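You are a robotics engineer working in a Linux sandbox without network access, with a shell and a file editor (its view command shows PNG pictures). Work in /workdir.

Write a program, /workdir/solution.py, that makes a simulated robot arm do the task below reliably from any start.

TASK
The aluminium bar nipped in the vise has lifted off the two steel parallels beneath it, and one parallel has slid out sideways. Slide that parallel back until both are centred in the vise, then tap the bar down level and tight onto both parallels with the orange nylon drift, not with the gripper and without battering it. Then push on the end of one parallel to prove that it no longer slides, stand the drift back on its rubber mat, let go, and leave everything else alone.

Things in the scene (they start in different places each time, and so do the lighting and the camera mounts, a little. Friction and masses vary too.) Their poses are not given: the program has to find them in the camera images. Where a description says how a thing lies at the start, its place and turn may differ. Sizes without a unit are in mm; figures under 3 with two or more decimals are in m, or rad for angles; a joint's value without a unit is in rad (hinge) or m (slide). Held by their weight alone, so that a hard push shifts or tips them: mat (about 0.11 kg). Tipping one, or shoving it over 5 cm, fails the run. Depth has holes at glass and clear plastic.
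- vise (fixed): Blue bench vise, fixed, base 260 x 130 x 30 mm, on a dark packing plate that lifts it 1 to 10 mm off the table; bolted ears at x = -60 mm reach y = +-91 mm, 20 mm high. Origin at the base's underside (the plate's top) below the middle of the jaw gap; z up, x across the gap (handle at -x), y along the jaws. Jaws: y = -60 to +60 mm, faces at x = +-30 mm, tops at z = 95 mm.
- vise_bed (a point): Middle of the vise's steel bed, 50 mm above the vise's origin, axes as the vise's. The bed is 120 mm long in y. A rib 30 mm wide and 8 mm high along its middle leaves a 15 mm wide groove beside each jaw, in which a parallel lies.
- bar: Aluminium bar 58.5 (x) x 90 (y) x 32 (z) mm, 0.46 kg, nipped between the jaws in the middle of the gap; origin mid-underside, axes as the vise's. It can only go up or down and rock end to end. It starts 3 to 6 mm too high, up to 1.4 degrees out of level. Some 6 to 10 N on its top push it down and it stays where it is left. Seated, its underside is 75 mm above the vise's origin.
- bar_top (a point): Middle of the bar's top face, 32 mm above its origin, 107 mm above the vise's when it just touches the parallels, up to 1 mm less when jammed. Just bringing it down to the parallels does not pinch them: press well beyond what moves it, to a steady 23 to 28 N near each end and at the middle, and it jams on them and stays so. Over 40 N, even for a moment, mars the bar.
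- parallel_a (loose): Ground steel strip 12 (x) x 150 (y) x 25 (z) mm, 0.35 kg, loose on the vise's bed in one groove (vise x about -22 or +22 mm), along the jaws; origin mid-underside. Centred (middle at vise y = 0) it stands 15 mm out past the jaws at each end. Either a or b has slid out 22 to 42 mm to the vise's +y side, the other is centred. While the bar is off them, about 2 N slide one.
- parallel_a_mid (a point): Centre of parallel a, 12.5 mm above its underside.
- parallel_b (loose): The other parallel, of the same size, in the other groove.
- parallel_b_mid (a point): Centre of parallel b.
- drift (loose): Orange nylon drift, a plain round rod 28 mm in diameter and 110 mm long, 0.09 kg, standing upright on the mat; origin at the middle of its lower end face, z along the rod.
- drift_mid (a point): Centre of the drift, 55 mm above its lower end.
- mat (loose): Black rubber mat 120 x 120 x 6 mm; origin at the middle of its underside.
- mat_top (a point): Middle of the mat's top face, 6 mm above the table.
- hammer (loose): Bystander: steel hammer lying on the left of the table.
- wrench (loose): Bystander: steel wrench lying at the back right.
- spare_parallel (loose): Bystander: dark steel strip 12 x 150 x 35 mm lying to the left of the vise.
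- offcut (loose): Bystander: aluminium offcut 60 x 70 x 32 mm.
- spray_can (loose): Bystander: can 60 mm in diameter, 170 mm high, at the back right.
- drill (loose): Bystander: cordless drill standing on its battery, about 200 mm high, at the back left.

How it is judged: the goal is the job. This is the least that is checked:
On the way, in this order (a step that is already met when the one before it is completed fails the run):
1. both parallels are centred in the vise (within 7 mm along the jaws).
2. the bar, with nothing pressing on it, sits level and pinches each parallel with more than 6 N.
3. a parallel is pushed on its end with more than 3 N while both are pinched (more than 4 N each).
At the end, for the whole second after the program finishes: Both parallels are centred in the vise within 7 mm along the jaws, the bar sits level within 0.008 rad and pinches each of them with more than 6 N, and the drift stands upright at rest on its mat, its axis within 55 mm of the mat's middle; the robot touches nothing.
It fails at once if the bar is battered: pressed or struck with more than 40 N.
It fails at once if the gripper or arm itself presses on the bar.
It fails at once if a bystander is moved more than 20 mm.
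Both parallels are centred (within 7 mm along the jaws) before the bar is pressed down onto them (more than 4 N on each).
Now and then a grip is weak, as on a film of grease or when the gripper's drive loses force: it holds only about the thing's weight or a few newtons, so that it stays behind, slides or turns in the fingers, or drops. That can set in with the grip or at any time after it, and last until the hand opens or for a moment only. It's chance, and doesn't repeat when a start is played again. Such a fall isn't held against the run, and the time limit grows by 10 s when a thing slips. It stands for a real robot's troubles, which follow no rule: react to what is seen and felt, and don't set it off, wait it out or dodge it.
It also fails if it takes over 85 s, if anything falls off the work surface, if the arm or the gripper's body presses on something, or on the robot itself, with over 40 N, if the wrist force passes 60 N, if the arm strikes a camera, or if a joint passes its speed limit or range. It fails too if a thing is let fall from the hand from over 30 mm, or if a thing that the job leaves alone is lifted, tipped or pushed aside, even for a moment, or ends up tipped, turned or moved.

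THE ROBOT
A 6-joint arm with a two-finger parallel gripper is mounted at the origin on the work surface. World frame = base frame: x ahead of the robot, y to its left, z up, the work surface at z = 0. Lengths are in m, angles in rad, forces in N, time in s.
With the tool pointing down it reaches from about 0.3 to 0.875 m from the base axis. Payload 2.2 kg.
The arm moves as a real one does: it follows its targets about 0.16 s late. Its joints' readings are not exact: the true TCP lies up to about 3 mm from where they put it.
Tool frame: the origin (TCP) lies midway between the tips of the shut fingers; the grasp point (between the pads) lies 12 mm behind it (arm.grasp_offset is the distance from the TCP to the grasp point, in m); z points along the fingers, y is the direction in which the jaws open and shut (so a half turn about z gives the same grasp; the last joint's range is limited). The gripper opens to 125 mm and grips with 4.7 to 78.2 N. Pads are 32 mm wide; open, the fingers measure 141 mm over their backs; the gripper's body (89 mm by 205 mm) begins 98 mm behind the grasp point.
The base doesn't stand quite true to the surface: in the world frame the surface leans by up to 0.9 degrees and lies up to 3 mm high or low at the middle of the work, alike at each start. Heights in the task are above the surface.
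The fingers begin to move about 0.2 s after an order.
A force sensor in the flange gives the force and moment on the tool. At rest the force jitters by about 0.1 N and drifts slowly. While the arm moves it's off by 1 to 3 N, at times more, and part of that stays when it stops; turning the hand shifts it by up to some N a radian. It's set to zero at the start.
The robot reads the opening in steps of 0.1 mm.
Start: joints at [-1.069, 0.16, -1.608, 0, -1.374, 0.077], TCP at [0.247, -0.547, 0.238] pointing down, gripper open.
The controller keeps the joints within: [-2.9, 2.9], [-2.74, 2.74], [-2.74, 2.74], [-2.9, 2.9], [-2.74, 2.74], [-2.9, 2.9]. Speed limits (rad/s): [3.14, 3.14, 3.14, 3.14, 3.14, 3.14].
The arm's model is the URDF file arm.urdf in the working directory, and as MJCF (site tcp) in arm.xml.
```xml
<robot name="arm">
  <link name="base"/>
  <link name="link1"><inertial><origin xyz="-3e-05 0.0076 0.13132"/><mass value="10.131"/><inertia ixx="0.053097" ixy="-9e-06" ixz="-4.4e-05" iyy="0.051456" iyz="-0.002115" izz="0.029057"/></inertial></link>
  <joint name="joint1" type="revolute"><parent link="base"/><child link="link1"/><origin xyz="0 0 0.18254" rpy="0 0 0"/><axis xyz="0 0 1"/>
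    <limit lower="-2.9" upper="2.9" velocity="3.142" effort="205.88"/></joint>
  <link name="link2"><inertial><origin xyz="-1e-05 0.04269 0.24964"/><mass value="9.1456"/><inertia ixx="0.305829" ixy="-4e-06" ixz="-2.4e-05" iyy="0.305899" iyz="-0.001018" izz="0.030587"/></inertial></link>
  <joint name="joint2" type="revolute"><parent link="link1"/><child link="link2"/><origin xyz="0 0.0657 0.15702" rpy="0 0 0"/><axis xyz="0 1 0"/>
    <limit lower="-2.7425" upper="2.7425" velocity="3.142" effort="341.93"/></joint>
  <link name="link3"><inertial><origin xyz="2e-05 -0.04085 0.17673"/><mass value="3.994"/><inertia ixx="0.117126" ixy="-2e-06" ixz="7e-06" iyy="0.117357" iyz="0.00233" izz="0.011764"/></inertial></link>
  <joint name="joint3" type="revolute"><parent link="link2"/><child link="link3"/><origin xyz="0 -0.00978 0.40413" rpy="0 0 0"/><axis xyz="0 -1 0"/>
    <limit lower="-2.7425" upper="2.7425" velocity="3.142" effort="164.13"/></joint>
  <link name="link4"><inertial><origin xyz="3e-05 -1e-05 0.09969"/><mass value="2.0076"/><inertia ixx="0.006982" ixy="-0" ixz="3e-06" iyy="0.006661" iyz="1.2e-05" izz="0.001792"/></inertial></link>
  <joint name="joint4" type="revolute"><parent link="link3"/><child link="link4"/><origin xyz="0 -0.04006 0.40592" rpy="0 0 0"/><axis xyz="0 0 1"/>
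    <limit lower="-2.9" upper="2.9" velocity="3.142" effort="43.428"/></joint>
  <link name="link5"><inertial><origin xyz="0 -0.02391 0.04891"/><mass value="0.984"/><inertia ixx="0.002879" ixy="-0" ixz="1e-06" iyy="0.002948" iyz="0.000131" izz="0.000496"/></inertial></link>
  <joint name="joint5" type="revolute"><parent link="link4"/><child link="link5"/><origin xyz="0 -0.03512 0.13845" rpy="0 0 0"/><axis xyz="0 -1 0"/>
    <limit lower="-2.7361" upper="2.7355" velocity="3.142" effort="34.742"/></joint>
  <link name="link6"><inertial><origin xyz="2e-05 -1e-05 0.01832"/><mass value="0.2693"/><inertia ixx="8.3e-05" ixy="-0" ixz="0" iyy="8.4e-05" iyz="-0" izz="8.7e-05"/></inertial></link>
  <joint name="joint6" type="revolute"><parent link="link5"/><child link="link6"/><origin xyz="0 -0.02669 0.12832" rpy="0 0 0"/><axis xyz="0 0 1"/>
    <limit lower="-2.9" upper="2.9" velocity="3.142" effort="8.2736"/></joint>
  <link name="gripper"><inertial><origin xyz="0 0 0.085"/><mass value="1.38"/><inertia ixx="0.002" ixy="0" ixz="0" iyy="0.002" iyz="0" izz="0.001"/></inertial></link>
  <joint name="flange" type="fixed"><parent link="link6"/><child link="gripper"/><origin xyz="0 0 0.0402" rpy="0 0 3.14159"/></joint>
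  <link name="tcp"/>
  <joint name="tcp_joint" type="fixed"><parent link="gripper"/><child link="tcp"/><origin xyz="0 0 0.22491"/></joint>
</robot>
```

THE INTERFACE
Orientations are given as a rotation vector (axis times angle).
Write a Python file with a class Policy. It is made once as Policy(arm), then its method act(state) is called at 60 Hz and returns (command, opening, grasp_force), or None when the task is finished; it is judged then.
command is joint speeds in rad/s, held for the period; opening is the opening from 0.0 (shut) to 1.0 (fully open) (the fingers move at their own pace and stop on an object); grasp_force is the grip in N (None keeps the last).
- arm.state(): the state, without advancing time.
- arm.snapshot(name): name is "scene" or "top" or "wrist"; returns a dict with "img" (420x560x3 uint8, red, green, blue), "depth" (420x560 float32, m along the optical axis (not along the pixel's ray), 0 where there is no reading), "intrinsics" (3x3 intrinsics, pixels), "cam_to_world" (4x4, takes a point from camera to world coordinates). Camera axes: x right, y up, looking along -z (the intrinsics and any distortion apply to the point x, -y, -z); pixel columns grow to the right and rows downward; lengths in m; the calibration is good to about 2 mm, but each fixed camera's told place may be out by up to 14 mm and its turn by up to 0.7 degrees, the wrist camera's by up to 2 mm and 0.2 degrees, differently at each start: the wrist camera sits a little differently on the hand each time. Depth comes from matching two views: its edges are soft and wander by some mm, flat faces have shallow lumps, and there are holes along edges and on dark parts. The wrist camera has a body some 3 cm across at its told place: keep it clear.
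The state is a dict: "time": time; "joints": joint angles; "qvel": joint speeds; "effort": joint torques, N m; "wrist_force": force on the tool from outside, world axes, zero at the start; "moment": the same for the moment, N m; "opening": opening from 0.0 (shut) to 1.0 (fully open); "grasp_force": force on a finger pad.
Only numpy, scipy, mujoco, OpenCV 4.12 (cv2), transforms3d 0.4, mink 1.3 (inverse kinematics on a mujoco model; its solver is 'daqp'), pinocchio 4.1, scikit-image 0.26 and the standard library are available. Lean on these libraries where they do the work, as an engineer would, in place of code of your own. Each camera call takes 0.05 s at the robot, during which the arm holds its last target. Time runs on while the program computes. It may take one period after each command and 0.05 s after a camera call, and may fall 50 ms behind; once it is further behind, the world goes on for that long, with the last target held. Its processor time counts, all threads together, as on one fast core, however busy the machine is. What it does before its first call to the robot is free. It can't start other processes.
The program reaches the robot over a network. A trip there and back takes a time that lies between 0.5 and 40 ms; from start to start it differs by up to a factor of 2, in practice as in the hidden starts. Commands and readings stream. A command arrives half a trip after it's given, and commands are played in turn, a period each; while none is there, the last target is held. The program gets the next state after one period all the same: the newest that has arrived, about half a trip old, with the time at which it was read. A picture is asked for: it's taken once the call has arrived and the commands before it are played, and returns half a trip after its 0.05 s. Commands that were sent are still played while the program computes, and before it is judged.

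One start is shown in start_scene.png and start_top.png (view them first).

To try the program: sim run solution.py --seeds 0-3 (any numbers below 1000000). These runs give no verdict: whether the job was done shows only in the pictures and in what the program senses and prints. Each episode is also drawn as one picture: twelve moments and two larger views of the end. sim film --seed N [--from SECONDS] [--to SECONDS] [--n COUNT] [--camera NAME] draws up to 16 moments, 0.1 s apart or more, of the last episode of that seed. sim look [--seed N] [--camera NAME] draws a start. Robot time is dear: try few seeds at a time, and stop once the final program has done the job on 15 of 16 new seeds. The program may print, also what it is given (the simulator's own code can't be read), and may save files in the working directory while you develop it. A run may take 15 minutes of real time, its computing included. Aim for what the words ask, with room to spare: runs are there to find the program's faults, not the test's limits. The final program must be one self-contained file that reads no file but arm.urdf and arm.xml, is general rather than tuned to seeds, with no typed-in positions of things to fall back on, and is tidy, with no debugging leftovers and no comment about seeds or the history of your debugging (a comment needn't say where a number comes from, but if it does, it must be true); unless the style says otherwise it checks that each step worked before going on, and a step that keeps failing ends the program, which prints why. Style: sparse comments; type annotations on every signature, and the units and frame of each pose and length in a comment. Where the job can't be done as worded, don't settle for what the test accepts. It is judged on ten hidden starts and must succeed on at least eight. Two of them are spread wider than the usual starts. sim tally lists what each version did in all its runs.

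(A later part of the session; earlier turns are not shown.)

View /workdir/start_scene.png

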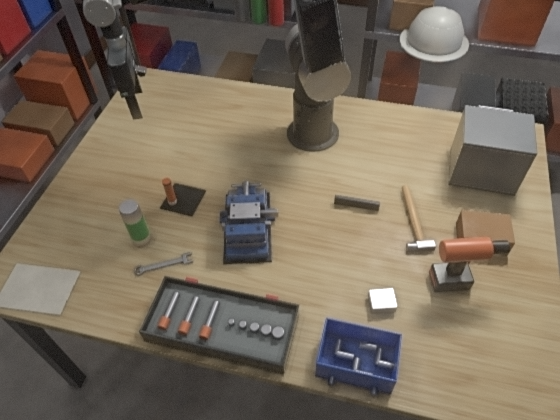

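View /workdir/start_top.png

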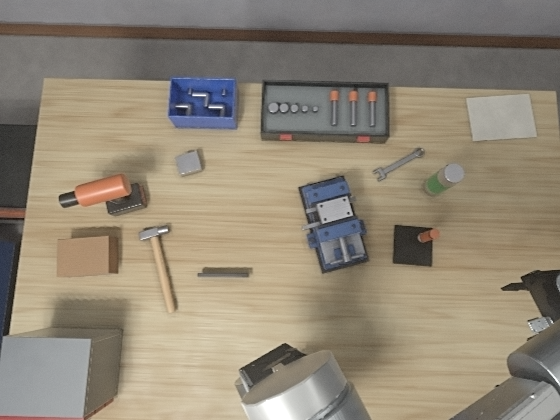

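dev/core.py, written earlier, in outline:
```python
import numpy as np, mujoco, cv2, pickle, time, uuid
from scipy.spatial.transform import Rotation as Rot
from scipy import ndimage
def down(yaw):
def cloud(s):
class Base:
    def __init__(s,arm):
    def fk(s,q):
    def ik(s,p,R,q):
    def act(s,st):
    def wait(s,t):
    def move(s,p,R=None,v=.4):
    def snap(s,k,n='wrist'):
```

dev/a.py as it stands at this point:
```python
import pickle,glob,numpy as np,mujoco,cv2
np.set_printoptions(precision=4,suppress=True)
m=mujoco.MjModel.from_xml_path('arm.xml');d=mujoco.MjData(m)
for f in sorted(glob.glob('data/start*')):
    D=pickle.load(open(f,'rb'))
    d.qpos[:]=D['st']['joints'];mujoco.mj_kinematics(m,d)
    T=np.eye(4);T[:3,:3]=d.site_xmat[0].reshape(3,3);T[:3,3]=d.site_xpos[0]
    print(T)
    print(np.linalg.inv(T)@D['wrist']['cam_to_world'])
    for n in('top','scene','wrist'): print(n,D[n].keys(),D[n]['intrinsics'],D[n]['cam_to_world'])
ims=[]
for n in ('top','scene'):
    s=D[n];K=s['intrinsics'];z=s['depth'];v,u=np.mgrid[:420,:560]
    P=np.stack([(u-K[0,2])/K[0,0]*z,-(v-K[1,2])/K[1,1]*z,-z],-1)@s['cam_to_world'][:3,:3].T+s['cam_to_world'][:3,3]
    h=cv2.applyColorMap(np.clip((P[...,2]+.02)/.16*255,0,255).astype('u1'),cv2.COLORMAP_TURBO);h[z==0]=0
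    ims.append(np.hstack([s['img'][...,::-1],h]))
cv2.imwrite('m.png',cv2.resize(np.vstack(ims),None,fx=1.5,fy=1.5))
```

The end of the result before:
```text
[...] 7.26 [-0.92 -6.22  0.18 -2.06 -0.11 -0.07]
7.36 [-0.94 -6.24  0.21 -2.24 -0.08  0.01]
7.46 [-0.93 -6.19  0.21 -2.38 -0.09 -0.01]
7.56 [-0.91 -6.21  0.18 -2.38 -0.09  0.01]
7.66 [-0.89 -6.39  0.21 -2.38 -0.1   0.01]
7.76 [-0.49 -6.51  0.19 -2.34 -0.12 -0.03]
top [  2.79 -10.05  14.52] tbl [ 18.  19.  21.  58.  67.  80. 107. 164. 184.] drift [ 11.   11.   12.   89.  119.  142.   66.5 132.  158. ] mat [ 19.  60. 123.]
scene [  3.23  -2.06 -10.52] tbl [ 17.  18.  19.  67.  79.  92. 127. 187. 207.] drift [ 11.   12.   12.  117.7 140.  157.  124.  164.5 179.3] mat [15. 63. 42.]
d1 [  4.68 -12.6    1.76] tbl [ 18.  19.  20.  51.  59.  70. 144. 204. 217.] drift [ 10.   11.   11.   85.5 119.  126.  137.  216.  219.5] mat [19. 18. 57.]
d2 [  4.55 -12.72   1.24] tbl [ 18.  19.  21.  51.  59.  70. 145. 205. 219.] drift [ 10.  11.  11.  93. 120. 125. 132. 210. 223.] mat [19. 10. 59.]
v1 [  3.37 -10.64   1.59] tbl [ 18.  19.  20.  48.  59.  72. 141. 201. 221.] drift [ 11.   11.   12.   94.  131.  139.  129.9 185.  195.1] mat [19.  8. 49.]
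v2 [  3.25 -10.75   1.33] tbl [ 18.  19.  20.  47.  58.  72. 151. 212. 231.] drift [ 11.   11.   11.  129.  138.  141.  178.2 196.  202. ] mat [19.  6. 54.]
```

```bash
cd /workdir; cat > dev/d.py <<'E'
import pickle,sys,numpy as np,cv2,glob
sys.path.insert(0,'dev');from core import *
np.set_printoptions(precision=1,suppress=True,linewidth=220)
for f,(c,yaw) in zip(sorted(glob.glob('data/p1*')),[((.5255,-.1295),2.4),((.5558,.0316),15.15),((.5908,-.0442),-14.8)]):
  D=pickle.load(open(f,'rb'));s=D['snaps']['v1'];P=cloud(s)[s['depth']>0]
  Q=P[abs(P[:,2])<.02];A=np.c_[Q[:,:2],np.ones(len(Q))];w=np.ones(len(Q),bool)
  for t in (.01,.005,.003,.002):
        k=np.linalg.lstsq(A[w],Q[w,2],rcond=None)[0];w=abs(A@k-Q[:,2])<t
  P[:,2]-=P[:,:2]@k[:2]+k[2];P[:,:2]-=c;V=P@Rot.from_euler('z',yaw,degrees=True).as_matrix()*1e3;V=V[V[:,2]<135]
  med=lambda m:np.median(V[m,2]) if m.any() else -1
  print('x',[(x,round(float(med((abs(V[:,0]-x)<1.5)&(abs(abs(V[:,1])-22)<8))),1)) for x in list(range(-170,-80,15))+list(range(-80,-26,4))+[0]+list(range(28,110,4))])
  for x0 in(-22,0,22):print(x0,np.array([med((abs(V[:,0]-x0)<3)&(abs(V[:,1]-y)<1.5)) for y in range(-90,125,5)]))
E
python dev/d.py; python - <<'E'
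import mink,inspect;print(inspect.signature(mink.solve_ik),inspect.signature(mink.FrameTask),inspect.signature(mink.ConfigurationLimit))
E
```

```text
x [(-170, 30.0), (-155, 58.5), (-140, 78.5), (-125, 73.0), (-110, 73.0), (-95, 58.5), (-80, 91.2), (-76, 101.5), (-72, 103.1), (-68, 103.2), (-64, 103.4), (-60, 103.0), (-56, 103.2), (-52, 103.2), (-48, 103.2), (-44, 103.1), (-40, 102.5), (-36, 103.0), (-32, 106.2), (-28, 118.6), (0, 119.9), (28, 117.9), (32, 103.3), (36, 103.0), (40, 102.1), (44, 103.2), (48, 103.3), (52, 103.1), (56, 103.3), (60, 103.2), (64, 103.1), (68, 103.1), (72, 103.0), (76, 101.7), (80, 85.6), (84, 63.4), (88, 42.0), (92, 38.1), (96, 37.9), (100, 37.9), (104, 34.4), (108, 19.3)]
-22 [  0.4   0.    0.2   5.3   9.9  31.   46.6  59.8  83.3 110.1 119.9 119.9 119.8 119.6 119.8 119.7 119.8 119.7 119.6 119.7 119.8 119.5 119.6 119.2 120.  120.5 119.9 113.3  85.6  82.8  82.9  83.   83.   83.   83.2  83.1
  82.6  82.6  82.3  77.1   1.9   3.7  18.2]
0 [  0.5   0.5  -0.5   5.7  10.1  34.1  52.3  65.9  76.2 111.5 119.9 119.7 120.1 119.7 119.6 119.9 119.8 119.7 119.6 119.2 119.7 119.9 119.4 119.5 119.5 119.2 119.4 116.7  81.7  66.9  57.5  -1.   17.5   5.6   0.3  -0.2
  -0.5  -0.4  -0.4   0.   -0.   -0.5  -0.3]
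22 [ -1.   29.   -1.   68.8  83.4  83.   83.1  82.8  84.2 112.8 119.8 120.1 120.  120.1 119.5 119.5 119.9 119.4 119.8 119.5 119.7 119.9 119.6 119.8 119.7 119.8 119.6 114.2  86.9  83.2  83.3  83.6  83.6  82.2  61.7  -1.
  24.9   3.6   0.5   0.4   0.3   0.2   0. ]
x [(-170, 23.8), (-155, -1.0), (-140, 72.7), (-125, 67.4), (-110, 67.1), (-95, 52.5), (-80, 85.1), (-76, 95.2), (-72, 97.2), (-68, 97.4), (-64, 97.2), (-60, 97.3), (-56, 97.3), (-52, 97.4), (-48, 97.6), (-44, 97.4), (-40, 96.7), (-36, 97.1), (-32, 100.0), (-28, 112.6), (0, 114.3), (28, 113.0), (32, 96.4), (36, 97.1), (40, 96.5), (44, 97.3), (48, 97.2), (52, 97.3), (56, 97.2), (60, 97.3), (64, 97.2), (68, 97.3), (72, 97.2), (76, 96.3), (80, 81.6), (84, 55.4), (88, 34.1), (92, 32.4), (96, 32.2), (100, 32.0), (104, 28.0), (108, 13.0)]
-22 [ -0.1  -0.4  -0.3   1.3   7.4  27.6  41.9  59.   79.6 107.2 113.8 115.  114.1 114.3 114.1 113.8 114.5 113.9 114.3 113.8 114.1 113.5 113.9 113.7 113.8 114.3 114.2 112.7  85.7  77.8  77.4  77.2  77.4  77.   76.8  76.9
  76.9  77.3  77.2  72.3   9.2   6.9   4.7]
0 [ -0.6  -0.3  -0.3   1.9   9.6  27.9  48.8  61.1  78.6 106.5 114.6 114.1 114.1 114.3 114.2 114.1 114.4 113.9 114.  114.  113.8 113.8 113.8 114.1 113.6 113.7 114.1 107.3  72.6  60.4  52.3  20.8   4.3   0.7   0.5   0.2
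  -0.3  -0.3   0.4   0.3   0.2  -0.4  -0.8]
22 [ 19.2  35.6  50.4  67.7  77.7  77.3  77.4  77.   85.7 105.3 114.5 114.8 114.  113.8 114.1 113.8 114.  114.  114.5 114.2 114.1 114.1 113.9 114.1 114.1 114.1 113.9 104.3  78.7  77.1  76.9  77.3  77.1  74.1  -1.   29.3
   9.1  -0.1  -0.3  -0.4  -0.3   0.4   0.3]
x [(-170, 24.3), (-155, 54.2), (-140, 78.4), (-125, 72.7), (-110, 72.7), (-95, 57.8), (-80, 88.7), (-76, 98.9), (-72, 102.7), (-68, 102.7), (-64, 102.6), (-60, 102.8), (-56, 102.7), (-52, 102.8), (-48, 102.6), (-44, 102.6), (-40, 101.9), (-36, 102.6), (-32, 105.0), (-28, 116.5), (0, 118.3), (28, 116.6), (32, 101.6), (36, 102.6), (40, 101.9), (44, 102.6), (48, 102.7), (52, 102.7), (56, 102.5), (60, 102.5), (64, 102.6), (68, 102.6), (72, 102.6), (76, 101.1), (80, 83.8), (84, 59.0), (88, 40.3), (92, 38.4), (96, 38.3), (100, 37.9), (104, 34.7), (108, 20.0)]
-22 [  0.5  -0.3   1.    6.9  21.7  39.1  51.9  74.3  89.9 109.3 118.1 118.6 118.3 118.1 117.8 118.  118.3 118.3 118.2 118.  117.9 117.9 118.  117.8 118.1 118.  117.7 112.   83.6  82.7  82.7  82.9  82.5  82.7  82.6  82.4
  82.4  82.8  82.8  82.8  78.1  62.    7. ]
0 [  0.1  -0.8  -0.1   4.8  20.3  32.8  51.6  71.5  89.  109.1 118.4 118.5 118.2 118.1 118.7 117.9 118.3 118.2 118.2 118.  117.9 118.3 117.9 118.1 118.3 118.3 117.7 113.3  69.9  65.8  54.4  21.9   8.1   2.2  -0.1   0.1
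   0.6   0.7   0.5   0.3   0.2   0.5  -0.2]
22 [ 28.2  47.9  62.7  79.5  82.8  82.7  82.8  83.   89.3 112.1 118.1 118.3 118.3 118.1 118.2 118.3 118.3 118.  118.  117.8 117.8 118.1 118.  118.3 118.2 117.9 117.5 113.4  84.3  83.   83.1  82.7  82.5  75.8  40.2  21.7
   0.4   0.2   0.1  -0.3  -0.1  -0.3  -0.2]
(configuration: mink.configuration.Configuration, tasks: Sequence[mink.tasks.task.BaseTask], dt: float, solver: str, damping: float = 1e-12, safety_break: bool = False, limits: Optional[Sequence[mink.limits.limit.Limit]] = None, constraints: Optional[Sequence[mink.tasks.task.Task]] = None, **kwargs) -> numpy.ndarray (frame_name: 'str | int', frame_type: 'str', position_cost: 'npt.ArrayLike', orientation_cost: 'npt.ArrayLike', gain: 'float' = 1.0, lm_damping: 'float' = 0.0) (model: mujoco._structs.MjModel, gain: float = 0.95, min_distance_from_limits: float = 0.0)
```

```bash
cd /workdir; cat > solution.py <<'E'
"""Centre a vise's parallels, seat the bar on them with the drift, and prove that they are tight.

Lengths are in m, angles in rad, forces in N and times in s. Poses are 4x4 matrices. Frames:
  bench: the robot's base frame, turned and shifted so that the table top is z = 0.
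  vise:  origin under the middle of the jaw gap, x across the gap (away from the robot), z up.
  tool:  origin at the TCP, z along the fingers, y the way the jaws open.
"""
from __future__ import annotations

from collections import deque
from dataclasses import dataclass
from itertools import product
from typing import Any, Generator, Iterable, Iterator, Optional

import cv2
import mink
import mujoco
import numpy as np
from scipy import ndimage
from scipy.interpolate import CubicSpline
from scipy.optimize import least_squares
from scipy.spatial import cKDTree
from scipy.spatial.transform import Rotation

Array = np.ndarray
Steps = Generator[None, None, Any]  # yields once per control period

DT = 1 / 60
X, Y, Z = np.eye(3)

# Heights in the vise frame, and sizes (m).
JAW_TOP = 0.095
SEATED_TOP = 0.107
PARALLEL_TOP = 0.075
PUSH_HEIGHT = 0.059
BAR_SIZE = (0.0585, 0.090)
GROOVES = (-0.022, 0.022)  # vise x
PRESS_SPOTS = (0.0, 0.029, -0.029, 0.0)  # vise y
PARALLEL_HALF = 0.075
DRIFT_RADIUS = 0.014
DRIFT_LENGTH = 0.110
MAT_SIDE = 0.120
MAT_TOP = 0.006

# The hand, in the tool frame (m).
FULL_OPENING = 0.125
PICK_OPENING = 0.056
FINGER_THICKNESS = 0.008
PAD_HALF_WIDTH = 0.016
GRIP_DEPTH = 0.042  # from the drift's top end down to the TCP
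CAMERA_AHEAD = 0.060  # along x, where the wrist camera has a clear view past the fingers

GRIP_FORCE = 70.0
PRESS_FORCE = 25.5
PROOF_FORCE = 6.0
BUMP_FORCE = 18.0
JOINT_SPEED = 1.8
JOINT_LIMITS = np.array([2.85, 2.69, 2.69, 2.85, 2.69, 2.85])
CENTRED = 0.003  # along vise y
LEVEL = 0.006
TRIES = 4


class Failure(Exception):
    """The job cannot go on."""


class Slip(Exception):
    """The drift is not held as it should be."""


class Bump(Exception):
    """The hand met something that was not meant to be there."""


# ---------------------------------------------------------------- geometry

def pose(position: Array, rotation: Array) -> Array:
    result = np.eye(4)
    result[:3, :3], result[:3, 3] = rotation, position
    return result


def apply(frame: Array, points: Any) -> Array:
    """Take points (m) from a frame to its parent."""
    return np.asarray(points) @ frame[:3, :3].T + frame[:3, 3]


def shifted(frame: Array, offset: Array) -> Array:
    """Move a pose by an offset (m) given in its parent frame."""
    return pose(frame[:3, 3] + offset, frame[:3, :3])


def unit(vector: Array) -> Array:
    return vector / np.linalg.norm(vector)


def angle_between(a: Array, b: Array) -> float:
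    return float(np.arctan2(np.linalg.norm(np.cross(a, b)), a @ b))


def turn(axis: Array, angle: float) -> Array:
    return Rotation.from_rotvec(axis * angle).as_matrix()


def align(a: Array, b: Array) -> Array:
    """The smallest rotation that takes direction a to direction b."""
    return Rotation.align_vectors([b], [a])[0].as_matrix()


def pointing_down(yaw: float) -> Array:
    """Tool orientation in the bench frame with the tool's x at the given yaw."""
    return turn(Z, yaw) @ np.diag([1.0, -1.0, -1.0])


def fit_plane(points: Array, bands: Iterable[float]) -> Array:
    """(a, b, c) of z = a x + b y + c, refitted to the points within each band (m) in turn."""
    design = np.c_[points[:, :2], np.ones(len(points))]
    plane = np.array([0.0, 0.0, np.median(points[:, 2])])
    for band in bands:
        near = np.abs(design @ plane - points[:, 2]) < band
        plane = np.linalg.lstsq(design[near], points[near, 2], rcond=None)[0]
    return plane


def hand_boxes(opening: float) -> list[tuple[Array, Array]]:
    """Corners (m, tool frame, with |y| for y) of the fingers, carriers, body and camera."""
    half = opening / 2
    return [(np.array(low), np.array(high)) for low, high in (
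        ((-0.018, half - 0.002, -0.080), (0.018, half + 0.012, 0.001)),
        ((-0.030, 0.0, -0.110), (0.030, half + 0.050, -0.075)),
        ((-0.053, 0.0, -0.400), (0.053, 0.111, -0.100)),
        ((0.0, 0.0, -0.240), (0.105, 0.040, -0.175)))]


def hand_is_clear(tool: Array, opening: float, obstacles: Array) -> bool:
    """Whether the hand at a bench pose keeps off the table and the obstacles (m, bench frame)."""
    local = apply(np.linalg.inv(tool), obstacles)
    local[:, 1] = np.abs(local[:, 1])
    hits = 0
    for low, high in hand_boxes(opening):
        corners = list(product((low[0], high[0]), (-high[1], high[1]), (low[2], high[2])))
        if apply(tool, corners)[:, 2].min() < 0.0:
            return False
        hits += np.all((local > low) & (local < high), axis=1).sum()
    return hits < 4


@dataclass
class Rod:
    """The drift: the middle of its lower end (m) and the direction from there to its top."""
    foot: Array
    axis: Array

    def at(self, along: float) -> Array:
        return self.foot + along * self.axis

    def moved(self, frame: Array) -> Rod:
        return Rod(apply(frame, self.foot), frame[:3, :3] @ self.axis)

    def distance(self, points: Array) -> Array:
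        """Signed distance (m) from the surface, for points in the rod's own parent frame."""
        offset = points - self.at(DRIFT_LENGTH / 2)
        along = offset @ self.axis
        side = np.linalg.norm(offset - np.outer(along, self.axis), axis=1) - DRIFT_RADIUS
        return np.maximum(side, np.abs(along) - DRIFT_LENGTH / 2)


@dataclass
class Vise:
    frame: Array  # vise pose in the bench frame
    bar_top: float  # m, vise z
    bar_slope: float  # rad, rise of the bar's top along vise y
    offsets: tuple[float, ...]  # m, vise y of the middle of the parallel in each groove

    @property
    def yaw(self) -> float:
        return float(np.arctan2(self.frame[1, 0], self.frame[0, 0]))

    @property
    def centred(self) -> bool:
        return max(map(abs, self.offsets)) < CENTRED

    @property
    def seated(self) -> bool:
        return self.bar_top < SEATED_TOP + 0.0008 and abs(self.bar_slope) < LEVEL

    def at(self, x: float, y: float, z: float) -> Array:
        """A point of the vise frame in the bench frame (m)."""
        return apply(self.frame, (x, y, z))


# ---------------------------------------------------------------- vision

class View:
    """A picture with a point (m, bench frame) for each pixel."""

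    def __init__(self, shot: dict[str, Array], world_to_bench: Array) -> None:
        self.image, self.intrinsics, depth = shot["img"], shot["intrinsics"], shot["depth"]
        self.camera = world_to_bench @ shot["cam_to_world"]
        (fx, _, cx), (_, fy, cy) = self.intrinsics[:2]
        rows, cols = np.indices(depth.shape)
        local = np.stack([(cols - cx) / fx * depth, (cy - rows) / fy * depth, -depth], axis=-1)
        self.points = apply(self.camera, local)
        self.valid = depth > 0
        self.hue, self.saturation, self.value = cv2.split(
            cv2.cvtColor(cv2.blur(self.image, (3, 3)), cv2.COLOR_RGB2HSV))

    def move(self, frame: Array) -> None:
        self.points, self.camera = apply(frame, self.points), frame @ self.camera

    def within_reach(self) -> Array:
        x, y = self.points[..., 0], self.points[..., 1]
        return self.valid & (x > 0.15) & (np.hypot(x, y) < 0.95)

    def between(self, low: float, high: float) -> Array:
        """Mask of the pixels within reach and between two heights (m, bench frame)."""
        return self.within_reach() & (self.points[..., 2] > low) & (self.points[..., 2] < high)

    def levelling(self) -> Array:
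        """The move that puts the table, as this view sees it, at z = 0."""
        a, b, c = fit_plane(self.points[self.between(-0.04, 0.04)][::9], (0.02, 0.008, 0.004, 0.002))
        rotation = align(unit(np.array([-a, -b, 1.0])), Z)
        return pose(-rotation @ (c * Z), rotation)

    def orange(self) -> Array:
        return self.valid & (self.hue > 3) & (self.hue < 15) & (self.saturation > 95) & (self.value > 45)

    def blobs(self, mask: Array, least: int) -> list[Array]:
        """Points (m, bench frame) of each connected patch of at least so many pixels."""
        labels, _ = ndimage.label(mask)
        big = np.flatnonzero(np.bincount(labels.ravel())[1:] >= least) + 1
        return [self.points[labels == label] for label in big]

    def pixels(self, points: Array) -> Array:
        """Column and row at which points (m, bench frame) appear."""
        image = apply(np.linalg.inv(self.camera), points) * (1, -1, -1) @ self.intrinsics.T
        return image[..., :2] / image[..., 2:]


def find_vise(view: View) -> Array:
    """Rough middle of the bar's top (m, bench frame): the summit of the largest tall blue thing."""
    labels, count = ndimage.label(view.between(0.085, 0.14))
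    blue = (view.hue > 98) & (view.hue < 128) & (view.saturation > 60)
    votes = np.bincount(labels[blue], minlength=count + 1)[1:]
    if count == 0 or votes.max() < 60:
        raise Failure("no vise in sight")
    points = view.points[labels == votes.argmax() + 1]
    return np.median(points[points[:, 2] > np.percentile(points[:, 2], 90) - 0.007], axis=0)


def parallel_end(points: Array, groove: float, side: float) -> float:
    """How far (m, along vise y) a parallel reaches to one side; points are in the vise frame."""
    top = (np.abs(points[:, 0] - groove) < 0.004) & (np.abs(points[:, 2] - PARALLEL_TOP) < 0.005)
    reach = np.sort(side * points[top, 1])
    reach = reach[(reach > 0.052) & (reach < 0.135)]
    return float(reach[-3]) + 0.001 if len(reach) > 12 else 0.0


def measure_vise(view: View, near: Array) -> Vise:
    """Measure the vise in a close view, given its rough place (m, bench frame)."""
    around = view.between(0.0, 0.135) & (np.linalg.norm(view.points[..., :2] - near[:2], axis=-1) < 0.17)
    points = view.points[around]
    middle = points[np.linalg.norm(points[:, :2] - near[:2], axis=1) < 0.025]
    if len(middle) < 100:
        raise Failure("the bar is not in sight")
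    top = around & (view.points[..., 2] > np.median(middle[:, 2]) - 0.005)
    bar = min(view.blobs(ndimage.binary_opening(top), 500),
              key=lambda blob: np.linalg.norm(blob.mean(axis=0)[:2] - near[:2]))
    centre, size, degrees = cv2.minAreaRect(bar[:, :2].astype(np.float32))
    if np.abs(np.sort(size) - BAR_SIZE).max() > 0.008:
        raise Failure(f"what should be the bar measures {np.round(size, 3)} m")
    yaw = np.radians(degrees) + (np.pi / 2 if size[0] > size[1] else 0.0)
    frame = pose(np.array([*centre, 0.0]), turn(Z, (yaw + np.pi / 2) % np.pi - np.pi / 2))

    local = apply(np.linalg.inv(frame), points)
    x, y = np.abs(local[:, :2]).T
    jaws = fit_plane(local[(x > 0.044) & (x < 0.070) & (y < 0.052)], (0.004, 0.001, 0.001))
    face = fit_plane(local[(x < 0.024) & (y < 0.040)], (0.004, 0.001, 0.001))
    frame[2, 3] = jaws[2] - JAW_TOP
    local[:, 2] -= frame[2, 3]

    offsets = []
    for groove in GROOVES:
        plus, minus = parallel_end(local, groove, 1.0), parallel_end(local, groove, -1.0)
        if abs(plus + minus - 2 * PARALLEL_HALF) < 0.006:
            offsets.append((plus - minus) / 2)
        elif max(plus, minus) > PARALLEL_HALF - 0.004:
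            offsets.append(np.sign(plus - minus) * (max(plus, minus) - PARALLEL_HALF))
        else:
            raise Failure("a parallel is not in sight")
    return Vise(frame, face[2] - frame[2, 3], face[1] - jaws[1], tuple(offsets))


def fit_rod(points: Array, guess: Rod) -> tuple[Rod, float]:
    """Fit the drift to surface points (m, the guess's frame); also gives the median miss (m)."""
    points = points[::max(1, len(points) // 500)]
    across = align(Z, guess.axis)[:, :2]

    def rod(change: Array) -> Rod:
        axis = unit(guess.axis + across @ change[3:] / DRIFT_LENGTH)
        return Rod(guess.at(DRIFT_LENGTH / 2) + change[:3] - axis * DRIFT_LENGTH / 2, axis)

    def misses(change: Array) -> Array:
        return np.r_[rod(change).distance(points), 0.2 * change]

    best = rod(least_squares(misses, np.zeros(5), loss="soft_l1", f_scale=0.0007,
                             x_scale=0.001, max_nfev=25).x)
    return best, float(np.median(np.abs(best.distance(points))))


def drift_blobs(view: View, decoys: Array) -> list[Array]:
    """Orange patches (m, bench frame) of the drift's size, away from the other orange things."""
    mask = ndimage.binary_closing(view.orange(), iterations=2) & view.between(0.010, 0.25)
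    found = []
    for blob in view.blobs(mask, 25):
        spread = np.linalg.norm(blob - np.median(blob, axis=0), axis=1)
        if np.percentile(spread, 95) > 0.075:
            continue
        if len(decoys) == 0 or np.median(cKDTree(decoys).query(blob[::5])[0]) > 0.02:
            found.append(blob)
    return found


def measure_drift(view: View, blob: Array) -> Optional[Rod]:
    """Pose (bench frame) of a loose drift, standing or lying, from its orange points (m)."""
    middle = np.median(blob, axis=0)
    summit = blob[blob[:, 2] > np.percentile(blob[:, 2], 90) - 0.003]
    long_axis = np.linalg.svd(blob - blob.mean(axis=0), full_matrices=False)[2][0]
    along = np.percentile((blob - middle) @ long_axis, (2, 98))
    if along[1] - along[0] < 0.06 or abs(long_axis[2]) > 0.94:
        rod, miss = fit_rod(blob, Rod(np.median(summit, axis=0) - DRIFT_LENGTH * Z, Z))
        if angle_between(rod.axis, Z) < 0.12:
            rod = Rod(rod.at(DRIFT_LENGTH) - DRIFT_LENGTH * Z, Z)
        return rod if miss < 0.002 else None
    foot = middle + (along.mean() - DRIFT_LENGTH / 2) * long_axis - 0.01 * Z
    rod, miss = fit_rod(blob, Rod(foot, long_axis))
    # The drift's working end is white.
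    pale = view.points[view.valid & (view.saturation < 40) & (view.value > 0.8 * np.median(view.value))]
    pale = pale[(rod.distance(pale) < 0.005) & (pale[:, 2] > 0.012)]
    if np.sign((pale - rod.at(DRIFT_LENGTH / 2)) @ rod.axis).sum() > 0:
        rod = Rod(rod.at(DRIFT_LENGTH), -rod.axis)
    return rod if miss < 0.002 else None


def find_mat(view: View, near: Array) -> Array:
    """Middle of the mat's top (m, bench frame): the dark, flat square that best covers a point."""
    cell, half = 0.002, 75
    steps = np.arange(-half, half + 1) * cell
    grid = np.stack([*np.meshgrid(near[0] + steps, near[1] + steps), np.full((len(steps),) * 2, MAT_TOP)], -1)
    where = view.pixels(grid).astype(np.float32)
    flat = ~view.valid | (np.abs(view.points[..., 2] - MAT_TOP) < 0.003)
    wood = np.median(view.value[view.between(-0.002, 0.002)])
    votes = np.where(flat & (view.value < 0.6 * wood), 1.0, np.where(view.between(-0.01, 0.003), -1.0, 0.0))
    plan = cv2.remap(votes.astype(np.float32), where, None, cv2.INTER_NEAREST)
    side = round(MAT_SIDE / cell) + 1
    best, middle = 0.0, near
    for degrees in range(0, 90, 3):
        spin = cv2.getRotationMatrix2D((half, half), degrees, 1.0)
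        score = cv2.blur(cv2.warpAffine(plan, spin, plan.shape), (side, side))
        reach = side // 2
        _, peak, _, at = cv2.minMaxLoc(score[half - reach:half + reach, half - reach:half + reach])
        if peak > best:
            col, row = cv2.invertAffineTransform(spin) @ (at[0] + half - reach, at[1] + half - reach, 1)
            best, middle = peak, np.array([near[0] + (col - half) * cell, near[1] + (row - half) * cell, MAT_TOP])
    if best < 0.45:
        raise Failure("no mat in sight")
    return middle


# ---------------------------------------------------------------- the arm

class Kinematics:
    def __init__(self) -> None:
        self.configuration = mink.Configuration(mujoco.MjModel.from_xml_path("arm.xml"))
        self.task = mink.FrameTask("tcp", "site", position_cost=1.0, orientation_cost=0.3)
        self.world_to_bench = np.eye(4)

    def forward(self, joints: Array) -> Array:
        """Tool pose in the bench frame."""
        self.configuration.update(joints)
        return self.world_to_bench @ self.configuration.get_transform_frame_to_world("tcp", "site").as_matrix()

    def inverse(self, tool: Array, joints: Array) -> Optional[Array]:
        """Joints near the given ones for a tool pose in the bench frame, if there are any."""
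        self.task.set_target(mink.SE3.from_matrix(np.linalg.inv(self.world_to_bench) @ tool))
        for _ in range(12):
            if np.any(np.abs(joints) > JOINT_LIMITS):
                break
            self.configuration.update(joints)
            if np.abs(self.task.compute_error(self.configuration)).max() < 2e-6:
                return joints
            joints = joints + mink.solve_ik(self.configuration, [self.task], 1.0, "daqp", 1e-8, limits=[])
        return None

    def line(self, joints: Array, goal: Array) -> Optional[Array]:
        """Joint waypoints that take the TCP straight to a bench pose, if it can get there."""
        start = self.forward(joints)
        travel = goal[:3, 3] - start[:3, 3]
        spin = Rotation.from_matrix(goal[:3, :3] @ start[:3, :3].T).as_rotvec()
        count = 2 + int(np.linalg.norm(travel) / 0.06 + np.linalg.norm(spin) / 0.25)
        path = [joints]
        for share in np.linspace(0, 1, count + 1)[1:]:
            step = self.inverse(pose(start[:3, 3] + share * travel, turn(spin, share) @ start[:3, :3]), path[-1])
            # Keep the wrist away from its singularity and from the robot's own column.
            if step is None or abs(step[4]) < 0.3:
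                return None
            if np.linalg.norm(self.configuration.data.body("link5").xpos[:2]) < 0.26:
                return None
            path.append(step)
        return np.array(path)

    def can_follow(self, joints: Array, goals: Iterable[Array]) -> bool:
        """Whether straight moves lead through all the tool poses (bench frame)."""
        for goal in goals:
            path = self.line(joints, goal)
            if path is None:
                return False
            joints = path[-1]
        return True


class Robot:
    """Senses and moves; all poses are of the tool in the bench frame."""

    def __init__(self, arm: Any) -> None:
        self.arm = arm
        self.kinematics = Kinematics()
        self.state: dict[str, Any] = {}
        self.forces: deque[Array] = deque(maxlen=12)
        self.readings: deque[Array] = deque(maxlen=12)
        self.target = self.sent = np.zeros(6)
        self.opening = FULL_OPENING  # m
        self.holding = False

    def sense(self, state: dict[str, Any]) -> None:
        if not self.state:
            self.target = self.sent = np.array(state["joints"])
        self.state = state
        self.forces.append(self.kinematics.world_to_bench[:3, :3] @ state["wrist_force"])
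        self.readings.append(np.array(state["joints"]))

    def command(self) -> tuple[Array, float, float]:
        speeds = np.clip((self.target - self.sent) / DT, -2.5, 2.5)
        self.sent = self.sent + speeds * DT
        return speeds, self.opening / FULL_OPENING, GRIP_FORCE

    @property
    def goal(self) -> Array:
        return self.kinematics.forward(self.target)

    @property
    def tool(self) -> Array:
        return self.kinematics.forward(self.state["joints"])

    @property
    def gap(self) -> float:
        """Distance between the pads (m)."""
        return self.state["opening"] * FULL_OPENING

    def force(self, periods: int = 2) -> Array:
        """Mean force on the tool (N, bench frame) over the last periods."""
        return np.mean(list(self.forces)[-periods:], axis=0)

    def view(self, camera: str) -> View:
        return View(self.arm.snapshot(camera), self.kinematics.world_to_bench)

    def tick(self) -> Steps:
        yield
        if self.holding and self.gap < 2 * DRIFT_RADIUS - 0.006:
            self.holding = False
            raise Slip("the drift has left the fingers")

    def wait(self, seconds: float) -> Steps:
        for _ in range(round(seconds / DT)):
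            yield from self.tick()

    def trim(self) -> None:
        """At rest and touching nothing: take the joints' readings as the targets they are holding."""
        self.target = self.sent = np.mean(self.readings, axis=0)

    def move(self, goal: Array, speed: float = 0.45, rest: float = 0.0) -> Steps:
        """Move straight, at no more than the speed (m/s), then rest (s)."""
        path = self.kinematics.line(self.target, goal)
        if path is None:
            raise Failure(f"cannot reach {np.round(goal[:3, 3], 3)}")
        spline = CubicSpline(np.linspace(0, 1, len(path)), path)
        length = np.linalg.norm(goal[:3, 3] - self.goal[:3, 3])
        swing = np.abs(np.diff(path, axis=0)).max() * (len(path) - 1)
        seconds = max(1.875 * length / speed, 1.875 * swing / JOINT_SPEED, 1.9 * np.sqrt(length), 0.2)
        before = np.linalg.norm(self.force())
        try:
            for u in np.linspace(0, 1, round(seconds / DT) + 1)[1:]:
                self.target = spline(u ** 3 * (10 - 15 * u + 6 * u * u))
                yield from self.tick()
                if np.linalg.norm(self.force()) > before + BUMP_FORCE:
                    self.target = self.readings[-5]
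                    raise Bump(f"bumped into something at {np.round(self.tool[:3, 3], 3)}")
        except (Slip, Bump):
            yield from self.wait(0.3)
            raise
        yield from self.wait(rest)

    def nudge(self, offset: Array) -> Steps:
        """Shift the target by a small offset (m, bench frame) within one period."""
        joints = self.kinematics.inverse(shifted(self.goal, offset), self.target)
        if joints is None:
            raise Failure("the arm is at the end of its reach")
        self.target = joints
        yield from self.tick()

    def press(self, direction: Array, force: float, hold: float, speed: float, travel: float) -> Steps:
        """Advance at up to the speed (m/s) until the force (N) has been steady for the hold (s).

        Gives whether that happened within the travel (m).
        """
        zero, start = self.force(12), self.tool[:3, 3]
        steady = 0.0
        for _ in range(round((travel / speed + hold + 4.0) / DT)):
            error = force + (self.force() - zero) @ direction
            steady = steady + DT if abs(error) < 1.0 + 0.03 * force else 0.0
            if steady >= hold:
                return True
            if (self.tool[:3, 3] - start) @ direction > travel:
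                break
            yield from self.nudge(direction * np.clip(0.00015 * error, -0.01, speed) * DT)
        return False

    def touch(self, direction: Array, force: float, speed: float, travel: float) -> Steps:
        """Advance at the speed (m/s) over the travel (m); stop, and give True, on meeting the force (N)."""
        zero = self.force(12)
        count = int(np.ceil(travel / speed / DT))
        for period in range(count + 15):
            yield from self.nudge(direction * travel / count * (period < count))
            if (zero - self.force()) @ direction > force:
                yield from self.nudge(direction * ((self.tool - self.goal)[:3, 3] @ direction))
                return True
        return False

    def set_gap(self, opening: float) -> Steps:
        """Order an opening (m) and wait for the fingers to stop."""
        self.holding = False
        self.opening = opening
        yield from self.wait(0.3)
        for _ in range(20):
            before = self.gap
            yield from self.wait(0.1)
            if abs(self.gap - before) < 0.0004:
                return


# ---------------------------------------------------------------- the job

class Policy:
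    def __init__(self, arm: Any) -> None:
        self.robot = Robot(arm)
        self.script = self.job()
        self.vise: Vise
        self.mat: Array  # m, middle of its top, bench frame
        self.scenery: Array  # m, points of all that stands on the table but the drift, bench frame
        self.decoys = np.empty((0, 3))  # m, points of the other orange things, bench frame
        self.last_seen: Array  # m, middle of the drift, bench frame
        self.held: Rod  # tool frame
        self.spots = list(PRESS_SPOTS)

    def act(self, state: dict[str, Any]) -> Optional[tuple[Array, float, float]]:
        self.robot.sense(state)
        try:
            next(self.script)
        except StopIteration:
            return None
        except (Failure, Bump) as reason:
            print(f"Stopped: {reason}.")
            return None
        return self.robot.command()

    def report(self, text: str) -> None:
        print(f"{self.robot.state['time']:5.1f} s: {text}")

    def job(self) -> Steps:
        yield from self.survey()
        proven = False
        for _ in range(2 * TRIES):
            try:
                if not proven:
                    yield from self.centre_parallels()
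                    yield from self.take_drift()
                    yield from self.seat_bar()
                    proven = yield from self.prove()
                elif not self.robot.holding:
                    yield from self.pick((yield from self.locate_drift()))
                if self.robot.holding:
                    yield from self.stand_on_mat()
                if proven and (yield from self.drift_is_home()):
                    self.report("done: the bar is tight on both parallels and the drift is on its mat")
                    return
            except Slip as reason:
                self.report(str(reason))
        raise Failure("the drift keeps slipping" if proven or self.spots else "the parallel keeps sliding")

    # ------------------------------------------------------------ getting about

    def travel(self, goal: Array, rest: float = 0.0) -> Steps:
        """Go to a tool pose (bench frame) over the top of whatever lies between."""
        for waypoint in self.route(goal):
            yield from self.robot.move(waypoint)
        yield from self.robot.wait(rest)

    def route(self, goal: Array) -> list[Array]:
        start = self.robot.goal
        hang = max(self.held.foot[2], 0.0) if self.robot.holding else 0.0
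        track = np.linspace(start[:2, 3], goal[:2, 3], 20)
        aside = cKDTree(track).query(self.scenery[:, :2], distance_upper_bound=0.16)[0]
        under_fingers = self.scenery[aside < 0.05, 2].max(initial=0.0) + hang + 0.015
        under_body = self.scenery[aside < 0.15, 2].max(initial=0.0) - 0.05
        standing_drift = 0.0 if self.robot.holding else self.last_seen[2] + DRIFT_LENGTH / 2 + 0.02
        height = max(under_fingers, under_body, standing_drift)
        up, over = (shifted(end, Z * max(height - end[2, 3], 0.0)) for end in (start, goal))
        return [up] * int(height > start[2, 3] + 0.003) + [over] * int(height > goal[2, 3] + 0.003) + [goal]

    def viewpoint(self, point: Array, height: float, yaw: float) -> Array:
        """Tool pose at a height (m) from which the wrist camera sees a point (m), all in the bench frame."""
        rotation = pointing_down(yaw)
        return pose(np.array([*point[:2], height]) - CAMERA_AHEAD * rotation[:, 0], rotation)

    def obstacles(self, view: View, rod: Rod) -> Array:
        """Points (m, bench frame) that the hand must keep off when it goes for the drift."""
        points = view.points[view.between(0.008, 0.22)][::3]
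        below_hand = apply(np.linalg.inv(self.robot.tool), points)[:, 2] > 0.03
        points = points[below_hand & (rod.distance(points) > 0.011)]
        return np.r_[points, self.scenery[self.scenery[:, 2] > 0.135]]

    # ------------------------------------------------------------ looking

    def survey(self) -> Steps:
        robot = self.robot
        top = robot.view("top")
        top.move(top.levelling())
        bar = find_vise(top)
        blobs = drift_blobs(top, self.decoys)
        standing = [blob for blob in blobs if 0.09 < blob[:, 2].max() < 0.135
                    and np.ptp(blob[:, :2], axis=0).max() < 0.06]
        if not standing:
            raise Failure("no standing drift in sight")
        drift = max(standing, key=len)
        drift = np.median(drift[drift[:, 2] > drift[:, 2].max() - 0.02], axis=0)

        yield from robot.move(self.viewpoint(bar, robot.goal[2, 3], 0.0), 0.6, rest=0.7)
        robot.trim()
        close = robot.view("wrist")
        robot.kinematics.world_to_bench = close.levelling()
        close.move(robot.kinematics.world_to_bench)
        self.vise = measure_vise(close, find_vise(close))
        self.report_vise()

        # The overhead camera's told place is rough: pin its picture to the vise as seen close up.
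        correction = (self.vise.frame[:3, 3] - bar) * (1, 1, 0)
        top.move(pose(correction, np.eye(3)))
        self.last_seen = np.array([*(drift + correction)[:2], MAT_TOP + DRIFT_LENGTH / 2])
        others = np.linalg.norm(top.points[..., :2] - self.last_seen[:2], axis=-1) > 0.04
        self.scenery = top.points[ndimage.binary_opening(top.between(0.015, 0.215) & others)]
        self.decoys = top.points[top.orange() & top.between(0.010, 0.25) & others]
        self.mat = self.last_seen

    def report_vise(self) -> None:
        vise = self.vise
        self.report(f"parallels {vise.offsets[0] * 1e3:+.1f} and {vise.offsets[1] * 1e3:+.1f} mm off centre, "
                    f"bar {(vise.bar_top - SEATED_TOP) * 1e3:+.1f} mm high, slope {vise.bar_slope:+.4f}")

    def inspect_vise(self) -> Steps:
        middle = self.vise.at(0.0, 0.0, SEATED_TOP + 0.095)
        yield from self.travel(self.viewpoint(middle, middle[2], self.vise.yaw), rest=0.45)
        self.vise = measure_vise(self.robot.view("wrist"), middle)
        self.report_vise()

    def look_for_drift(self, near: Array) -> Steps:
        """Look closely around a point (m, bench frame); gives the view and the drift, if it is there."""
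        height = max(near[2] + 0.115, 0.16)
        yield from self.travel(self.viewpoint(near, height, np.arctan2(near[1], near[0])), rest=0.45)
        view = self.robot.view("wrist")
        blobs = drift_blobs(view, self.decoys)
        return view, measure_drift(view, max(blobs, key=len)) if blobs else None

    def locate_drift(self) -> Steps:
        """Find the loose drift at rest; gives its pose and the points around it (m, bench frame)."""
        robot = self.robot
        robot.opening = FULL_OPENING
        for _ in range(2 * TRIES):
            view, rod = yield from self.look_for_drift(self.last_seen)
            if rod is None:
                yield from self.search()
                continue
            middle, expected = rod.at(DRIFT_LENGTH / 2), self.last_seen
            self.last_seen = middle
            if np.linalg.norm(middle - expected) < (0.03 if rod.axis[2] > 0.99 else 0.004):
                return rod, view
        raise Failure("cannot find the drift at rest")

    def search(self) -> Steps:
        """Look for a lost drift from higher up and with the fixed cameras."""
        robot = self.robot
        yield from robot.move(shifted(robot.goal, Z * (0.34 - robot.goal[2, 3])), rest=0.3)
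        for camera in ("wrist", "scene", "top"):
            view = robot.view(camera)
            if camera != "wrist":
                view.move(view.levelling())
            blobs = drift_blobs(view, self.decoys)
            if blobs:
                self.last_seen = np.median(max(blobs, key=len), axis=0)
                return

    def measure_grip(self) -> None:
        """Update the drift's pose in the tool frame from the wrist camera."""
        view = self.robot.view("wrist")
        points = apply(np.linalg.inv(self.robot.tool), view.points[view.orange()])
        points = points[(np.abs(points[:, 1]) < 0.022) & (np.linalg.norm(points, axis=1) < 0.125)]
        if len(points) < 150:
            self.robot.holding = False
            raise Slip("the drift is not between the fingers")
        self.held, _ = fit_rod(points, self.held)

    def drift_is_home(self) -> Steps:
        rod, _ = yield from self.locate_drift()
        return rod.axis[2] > 0.99 and np.linalg.norm(rod.foot - self.mat) < 0.04

    # ------------------------------------------------------------ handling the drift

    def grasps(self, rod: Rod) -> Iterator[Array]:
        """Tool poses (bench frame) that hold the drift, the handiest first."""
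        now = Rotation.from_matrix(self.robot.goal[:3, :3])
        across = align(Z, rod.axis)[:, 1]
        if rod.axis[2] < 0.9:
            across = unit(np.cross(Z, rod.axis))
        options = []
        for lean, roll in product(np.radians((0, 30, -30, 45, -45, 60, -60)), np.radians(range(0, 360, 15))):
            y = turn(rod.axis, roll) @ across
            z = turn(y, lean) @ -rod.axis
            tilt = angle_between(z, -Z)
            if tilt < np.radians(62):
                rotation = np.c_[np.cross(y, z), y, z]
                tcp = rod.at(DRIFT_LENGTH - GRIP_DEPTH) + (0.003 * z if lean else 0.0)
                cost = 4 * (abs(lean) + tilt) + 8 * abs(y[2]) + abs(abs(lean) - tilt)
                options.append((cost + (Rotation.from_matrix(rotation) * now.inv()).magnitude(), pose(tcp, rotation)))
        return (grasp for _, grasp in sorted(options, key=lambda option: option[0]))

    def pick(self, found: tuple[Rod, View]) -> Steps:
        robot, (rod, view) = self.robot, found
        obstacles = self.obstacles(view, rod)
        for grasp in self.grasps(rod):
            ready = shifted(grasp, -0.065 * grasp[:3, 2])
            if (hand_is_clear(grasp, PICK_OPENING, obstacles) and hand_is_clear(ready, PICK_OPENING, obstacles)
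                    and robot.kinematics.can_follow(robot.target, [*self.route(ready), grasp])):
                break
        else:
            raise Failure("there is no room to grasp the drift")
        robot.opening = PICK_OPENING
        yield from self.travel(ready, rest=0.15)
        yield from robot.move(grasp, 0.15, rest=0.15)
        yield from robot.set_gap(0.0)
        if abs(robot.gap - 2 * DRIFT_RADIUS) > 0.004:
            yield from self.let_go()
            raise Slip("the fingers missed the drift")
        self.held = rod.moved(np.linalg.inv(robot.tool))
        robot.holding = True
        yield from robot.move(shifted(robot.goal, 0.015 * Z), rest=0.25)
        yield from self.check_grip()

    def check_grip(self) -> Steps:
        """With the drift just clear of a support: set it down again if it has moved in the fingers."""
        before = self.held
        self.measure_grip()
        self.report(f"held {np.round(self.held.foot*1e3,1)} {np.round(self.held.axis,3)} was {np.round(before.foot*1e3,1)} gap {self.robot.gap*1e3:.1f}")
        if (self.held.foot - before.foot) @ -before.axis > 0.007:
            yield from self.robot.touch(-Z, 3.0, 0.02, 0.02)
            yield from self.let_go()
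            raise Slip("the drift slid in the fingers")

    def let_go(self) -> Steps:
        """Open the hand and draw it back along the fingers."""
        robot = self.robot
        if robot.holding:
            self.last_seen = self.held.moved(robot.tool).at(DRIFT_LENGTH / 2)
        yield from robot.set_gap(PICK_OPENING)
        yield from robot.move(shifted(robot.goal, -0.075 * robot.goal[:3, 2]), 0.25)

    def take_drift(self) -> Steps:
        """End up holding the drift in line with the fingers, standing it up first if need be."""
        for _ in range(TRIES):
            if not self.robot.holding:
                rod, view = yield from self.locate_drift()
                if self.mat[2] > MAT_TOP:
                    self.mat = find_mat(view, rod.foot)
                yield from self.pick((rod, view))
            if angle_between(self.held.axis, -Z) < 0.1:
                return
            yield from self.stand_on_mat()
        raise Failure("cannot get a straight grip on the drift")

    def drift_at(self, foot: Array, yaw: float) -> Array:
        """Tool pose that holds the drift upright with its foot at a point (m), in the bench frame."""
        rotation = pointing_down(yaw) @ align(self.held.axis, -Z)
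        return pose(foot - rotation @ self.held.foot, rotation)

    def stand_on_mat(self) -> Steps:
        robot = self.robot
        heading = np.arctan2(robot.goal[1, 1], robot.goal[0, 1]) + np.pi / 2
        for change in sorted(np.radians(range(-180, 180, 15)), key=abs):
            down = self.drift_at(self.mat, heading + change)
            above, back = shifted(down, 0.012 * Z), shifted(down, -0.075 * down[:3, 2])
            if (hand_is_clear(down, PICK_OPENING, self.scenery) and hand_is_clear(back, PICK_OPENING, self.scenery)
                    and robot.kinematics.can_follow(robot.target, [*self.route(above), down, back])):
                break
        else:
            raise Failure("there is no room to stand the drift on its mat")
        yield from self.travel(above, rest=0.3)
        self.measure_grip()
        yield from robot.move(self.drift_at(self.mat + 0.006 * Z, heading + change), rest=0.35)
        if not (yield from robot.touch(-Z, 2.5, 0.012, 0.014)):
            self.report("did not feel the mat")
        yield from self.let_go()

    # ------------------------------------------------------------ the work at the vise

    def centre_parallels(self) -> Steps:
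        for _ in range(TRIES):
            if self.vise.centred:
                return
            groove, offset = max(zip(GROOVES, self.vise.offsets), key=lambda pair: abs(pair[1]))
            yield from self.slide(groove, offset)
            yield from self.inspect_vise()
        raise Failure("cannot centre the parallels")

    def slide(self, groove: float, offset: float) -> Steps:
        """Push the parallel at vise x = groove back by its offset (m) with the shut fingers."""
        robot, vise, side = self.robot, self.vise, np.sign(offset)
        inward = -side * vise.frame[:3, 1]
        run_up = abs(offset) + 0.008
        for quarter, reach in ((0, FINGER_THICKNESS), (1, PAD_HALF_WIDTH), (-1, PAD_HALF_WIDTH)):
            end = pose(vise.at(groove, side * (PARALLEL_HALF + reach), PUSH_HEIGHT),
                       pointing_down(vise.yaw + quarter * np.pi / 2))
            start = shifted(end, -run_up * inward)
            if hand_is_clear(start, 0.0, self.scenery[self.scenery[:, 2] > 0.135]):
                break
        else:
            raise Failure("there is no room to push the parallel")
        robot.opening = 0.0
        yield from self.travel(shifted(start, 0.035 * Z))
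        yield from robot.move(start, 0.1, rest=0.3)
        if (yield from robot.touch(inward, 15.0, 0.025, run_up)):
            self.report("the parallel resists")
        yield from robot.move(shifted(robot.goal, -0.008 * inward))

    def seat_bar(self) -> Steps:
        for _ in range(TRIES):
            while self.spots:
                yield from self.press_bar(self.spots[0])
                self.spots.pop(0)
            yield from self.inspect_vise()
            if self.vise.seated:
                return
            self.spots = list(PRESS_SPOTS[1:])
        raise Failure("the bar does not come down level")

    def press_bar(self, spot: float) -> Steps:
        """Press the bar with the drift at vise y = spot (m)."""
        robot, vise = self.robot, self.vise
        hover = vise.bar_top + vise.bar_slope * spot + 0.004
        above = self.drift_at(vise.at(0.0, spot, hover), vise.yaw)
        if np.linalg.norm(above[:2, 3] - robot.goal[:2, 3]) > 0.065:
            yield from self.travel(shifted(above, 0.008 * Z), rest=0.2)
            yield from self.check_grip()
            above = self.drift_at(vise.at(0.0, spot, hover), vise.yaw)
        yield from robot.move(above, 0.1, rest=0.45)
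        if not (yield from robot.press(-Z, PRESS_FORCE, 0.7, 0.004, hover - SEATED_TOP + 0.005)):
            yield from self.let_go()
            raise Slip("the drift gave way under pressure")
        foot = self.held.moved(np.linalg.inv(vise.frame) @ robot.tool).foot
        self.report(f"pressed at {spot * 1e3:+.0f} mm {foot*1e3}")
        yield from robot.move(shifted(robot.tool, 0.006 * Z))

    def prove(self) -> Steps:
        """Push on a parallel's end with the drift; gives whether it held."""
        robot, vise = self.robot, self.vise
        inward = -vise.frame[:3, 1]
        end = vise.offsets[1] + PARALLEL_HALF + DRIFT_RADIUS
        start = self.drift_at(vise.at(GROOVES[1], end + 0.006, PUSH_HEIGHT), vise.yaw)
        yield from self.travel(shifted(start, 0.03 * Z))
        yield from robot.move(start, 0.1, rest=0.5)
        resisted = yield from robot.press(inward, PROOF_FORCE, 0.5, 0.004, 0.011)
        yield from robot.move(shifted(robot.goal, -0.008 * inward))
        yield from self.inspect_vise()
        stayed = abs(self.vise.offsets[1] - vise.offsets[1]) < 0.0015
        self.report(f"proof: resisted {resisted} stayed {stayed}")
        if not stayed:
            self.spots = list(PRESS_SPOTS[1:])
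        return resisted and stayed and self.vise.seated and self.vise.centred
E
cat > dev/tail.py <<'E'

import pickle as _pk, time as _t, traceback as _tb, os as _os
_P = Policy
class Policy(_P):
    def __init__(s, arm):
        s.L=[];s.S=[]
        class A:
            def snapshot(_,n):
                x=arm.snapshot(n);s.S.append(dict(x,name=n,st=s.robot.state,w2b=s.robot.kinematics.world_to_bench));return x
        super().__init__(A())
    def act(s, st):
        try: r=super().act(st)
        except Exception: print(_tb.format_exc()); r=None
        g=s.script;names=[]
        while g is not None and hasattr(g,'gi_code'): names.append(g.gi_code.co_name);g=g.gi_yieldfrom
        s.L.append(dict(st,goal=s.robot.goal[:3,3],tool=s.robot.tool[:3,3],tag='/'.join(names[1:-1])))
        if r is None:
            n=f'/workdir/data/r_{_os.urandom(3).hex()}.pkl';print(n)
            _pk.dump(dict(L=s.L,S=s.S),open(n,'wb'))
        return r
E
cat > dev/go.sh <<'E'
cd /workdir; cat solution.py dev/tail.py $2 > dev/r.py; sim run dev/r.py --seeds $1
E
cat > dev/off.py <<'E'
import sys,pickle,glob,time;sys.path.insert(0,'.')
from solution import *
np.set_printoptions(precision=4,suppress=True,linewidth=200)
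for f in sorted(glob.glob('data/p1*')):
    S=pickle.load(open(f,'rb'))['snaps'];t=time.time()
    top=View(S['top'],np.eye(4));top.move(top.levelling());print(find_vise(top),[(len(b),np.median(b,0),b[:,2].max(),np.ptp(b[:,:2],axis=0)) for b in drift_blobs(top,np.empty((0,3)))],time.time()-t)
    for k in('v1','v2'):
        t=time.time();c=View(S[k],np.eye(4));W=c.levelling();c.move(W);v=measure_vise(c,find_vise(c));print(v.frame[:3,3],v.yaw,v.bar_top,v.bar_slope,v.offsets,time.time()-t)
    for k in('d1','d2'):
        t=time.time();c=View(S[k],W);b=drift_blobs(c,np.empty((0,3)));r=measure_drift(c,max(b,key=len));print([len(x) for x in b],r,find_mat(c,r.foot),time.time()-t)
K=Kinematics();q=np.array([-1.069, 0.16, -1.608, 0, -1.374, 0.077]);t=time.time();print(K.line(q,pose(np.array([.5,0,.2]),pointing_down(0))),time.time()-t)
E
OMP_NUM_THREADS=1 python dev/off.py
```

```text
[ 0.5235 -0.1436  0.1183] [(38, array([ 0.8852, -0.1216,  0.0557]), np.float64(0.060732356431464886), array([0.0229, 0.0164])), (32, array([ 0.8851, -0.1811,  0.0561]), np.float64(0.05996214103323277), array([0.0266, 0.0155])), (40, array([ 0.8851, -0.24  ,  0.0575]), np.float64(0.0639479178794699), array([0.0279, 0.0221])), (54, array([0.7497, 0.0341, 0.033 ]), np.float64(0.05673445099305182), array([0.0119, 0.0539])), (51, array([ 0.751 , -0.219 ,  0.0274]), np.float64(0.05771392347400873), array([0.0126, 0.0549])), (1132, array([0.5725, 0.5494, 0.1883]), np.float64(0.2019632530593761), array([0.1176, 0.1537])), (145, array([ 0.5042, -0.2996,  0.0947]), np.float64(0.12101498837522161), array([0.0311, 0.0536]))] 0.05096077919006348
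[ 0.5256 -0.1301  0.0082] 0.04018799550497443 0.11152677508995866 -0.003669895660268971 (np.float64(0.029985728456421584), 0.0011180873760079438) 0.04719805717468262
[ 0.5251 -0.1302  0.0082] 0.04176697955409314 0.11154276282831345 -0.0038067067697315216 (np.float64(0.030710338148643213), 7.954706384379062e-05) 0.04222679138183594
Traceback (most recent call last):
  File "/workdir/dev/off.py", line 10, in <module>
    t=time.time();c=View(S[k],W);b=drift_blobs(c,np.empty((0,3)));r=measure_drift(c,max(b,key=len));print([len(x) for x in b],r,find_mat(c,r.foot),time.time()-t)
                                                                                    ~~~^^^^^^^^^^^
ValueError: max() iterable argument is empty
```

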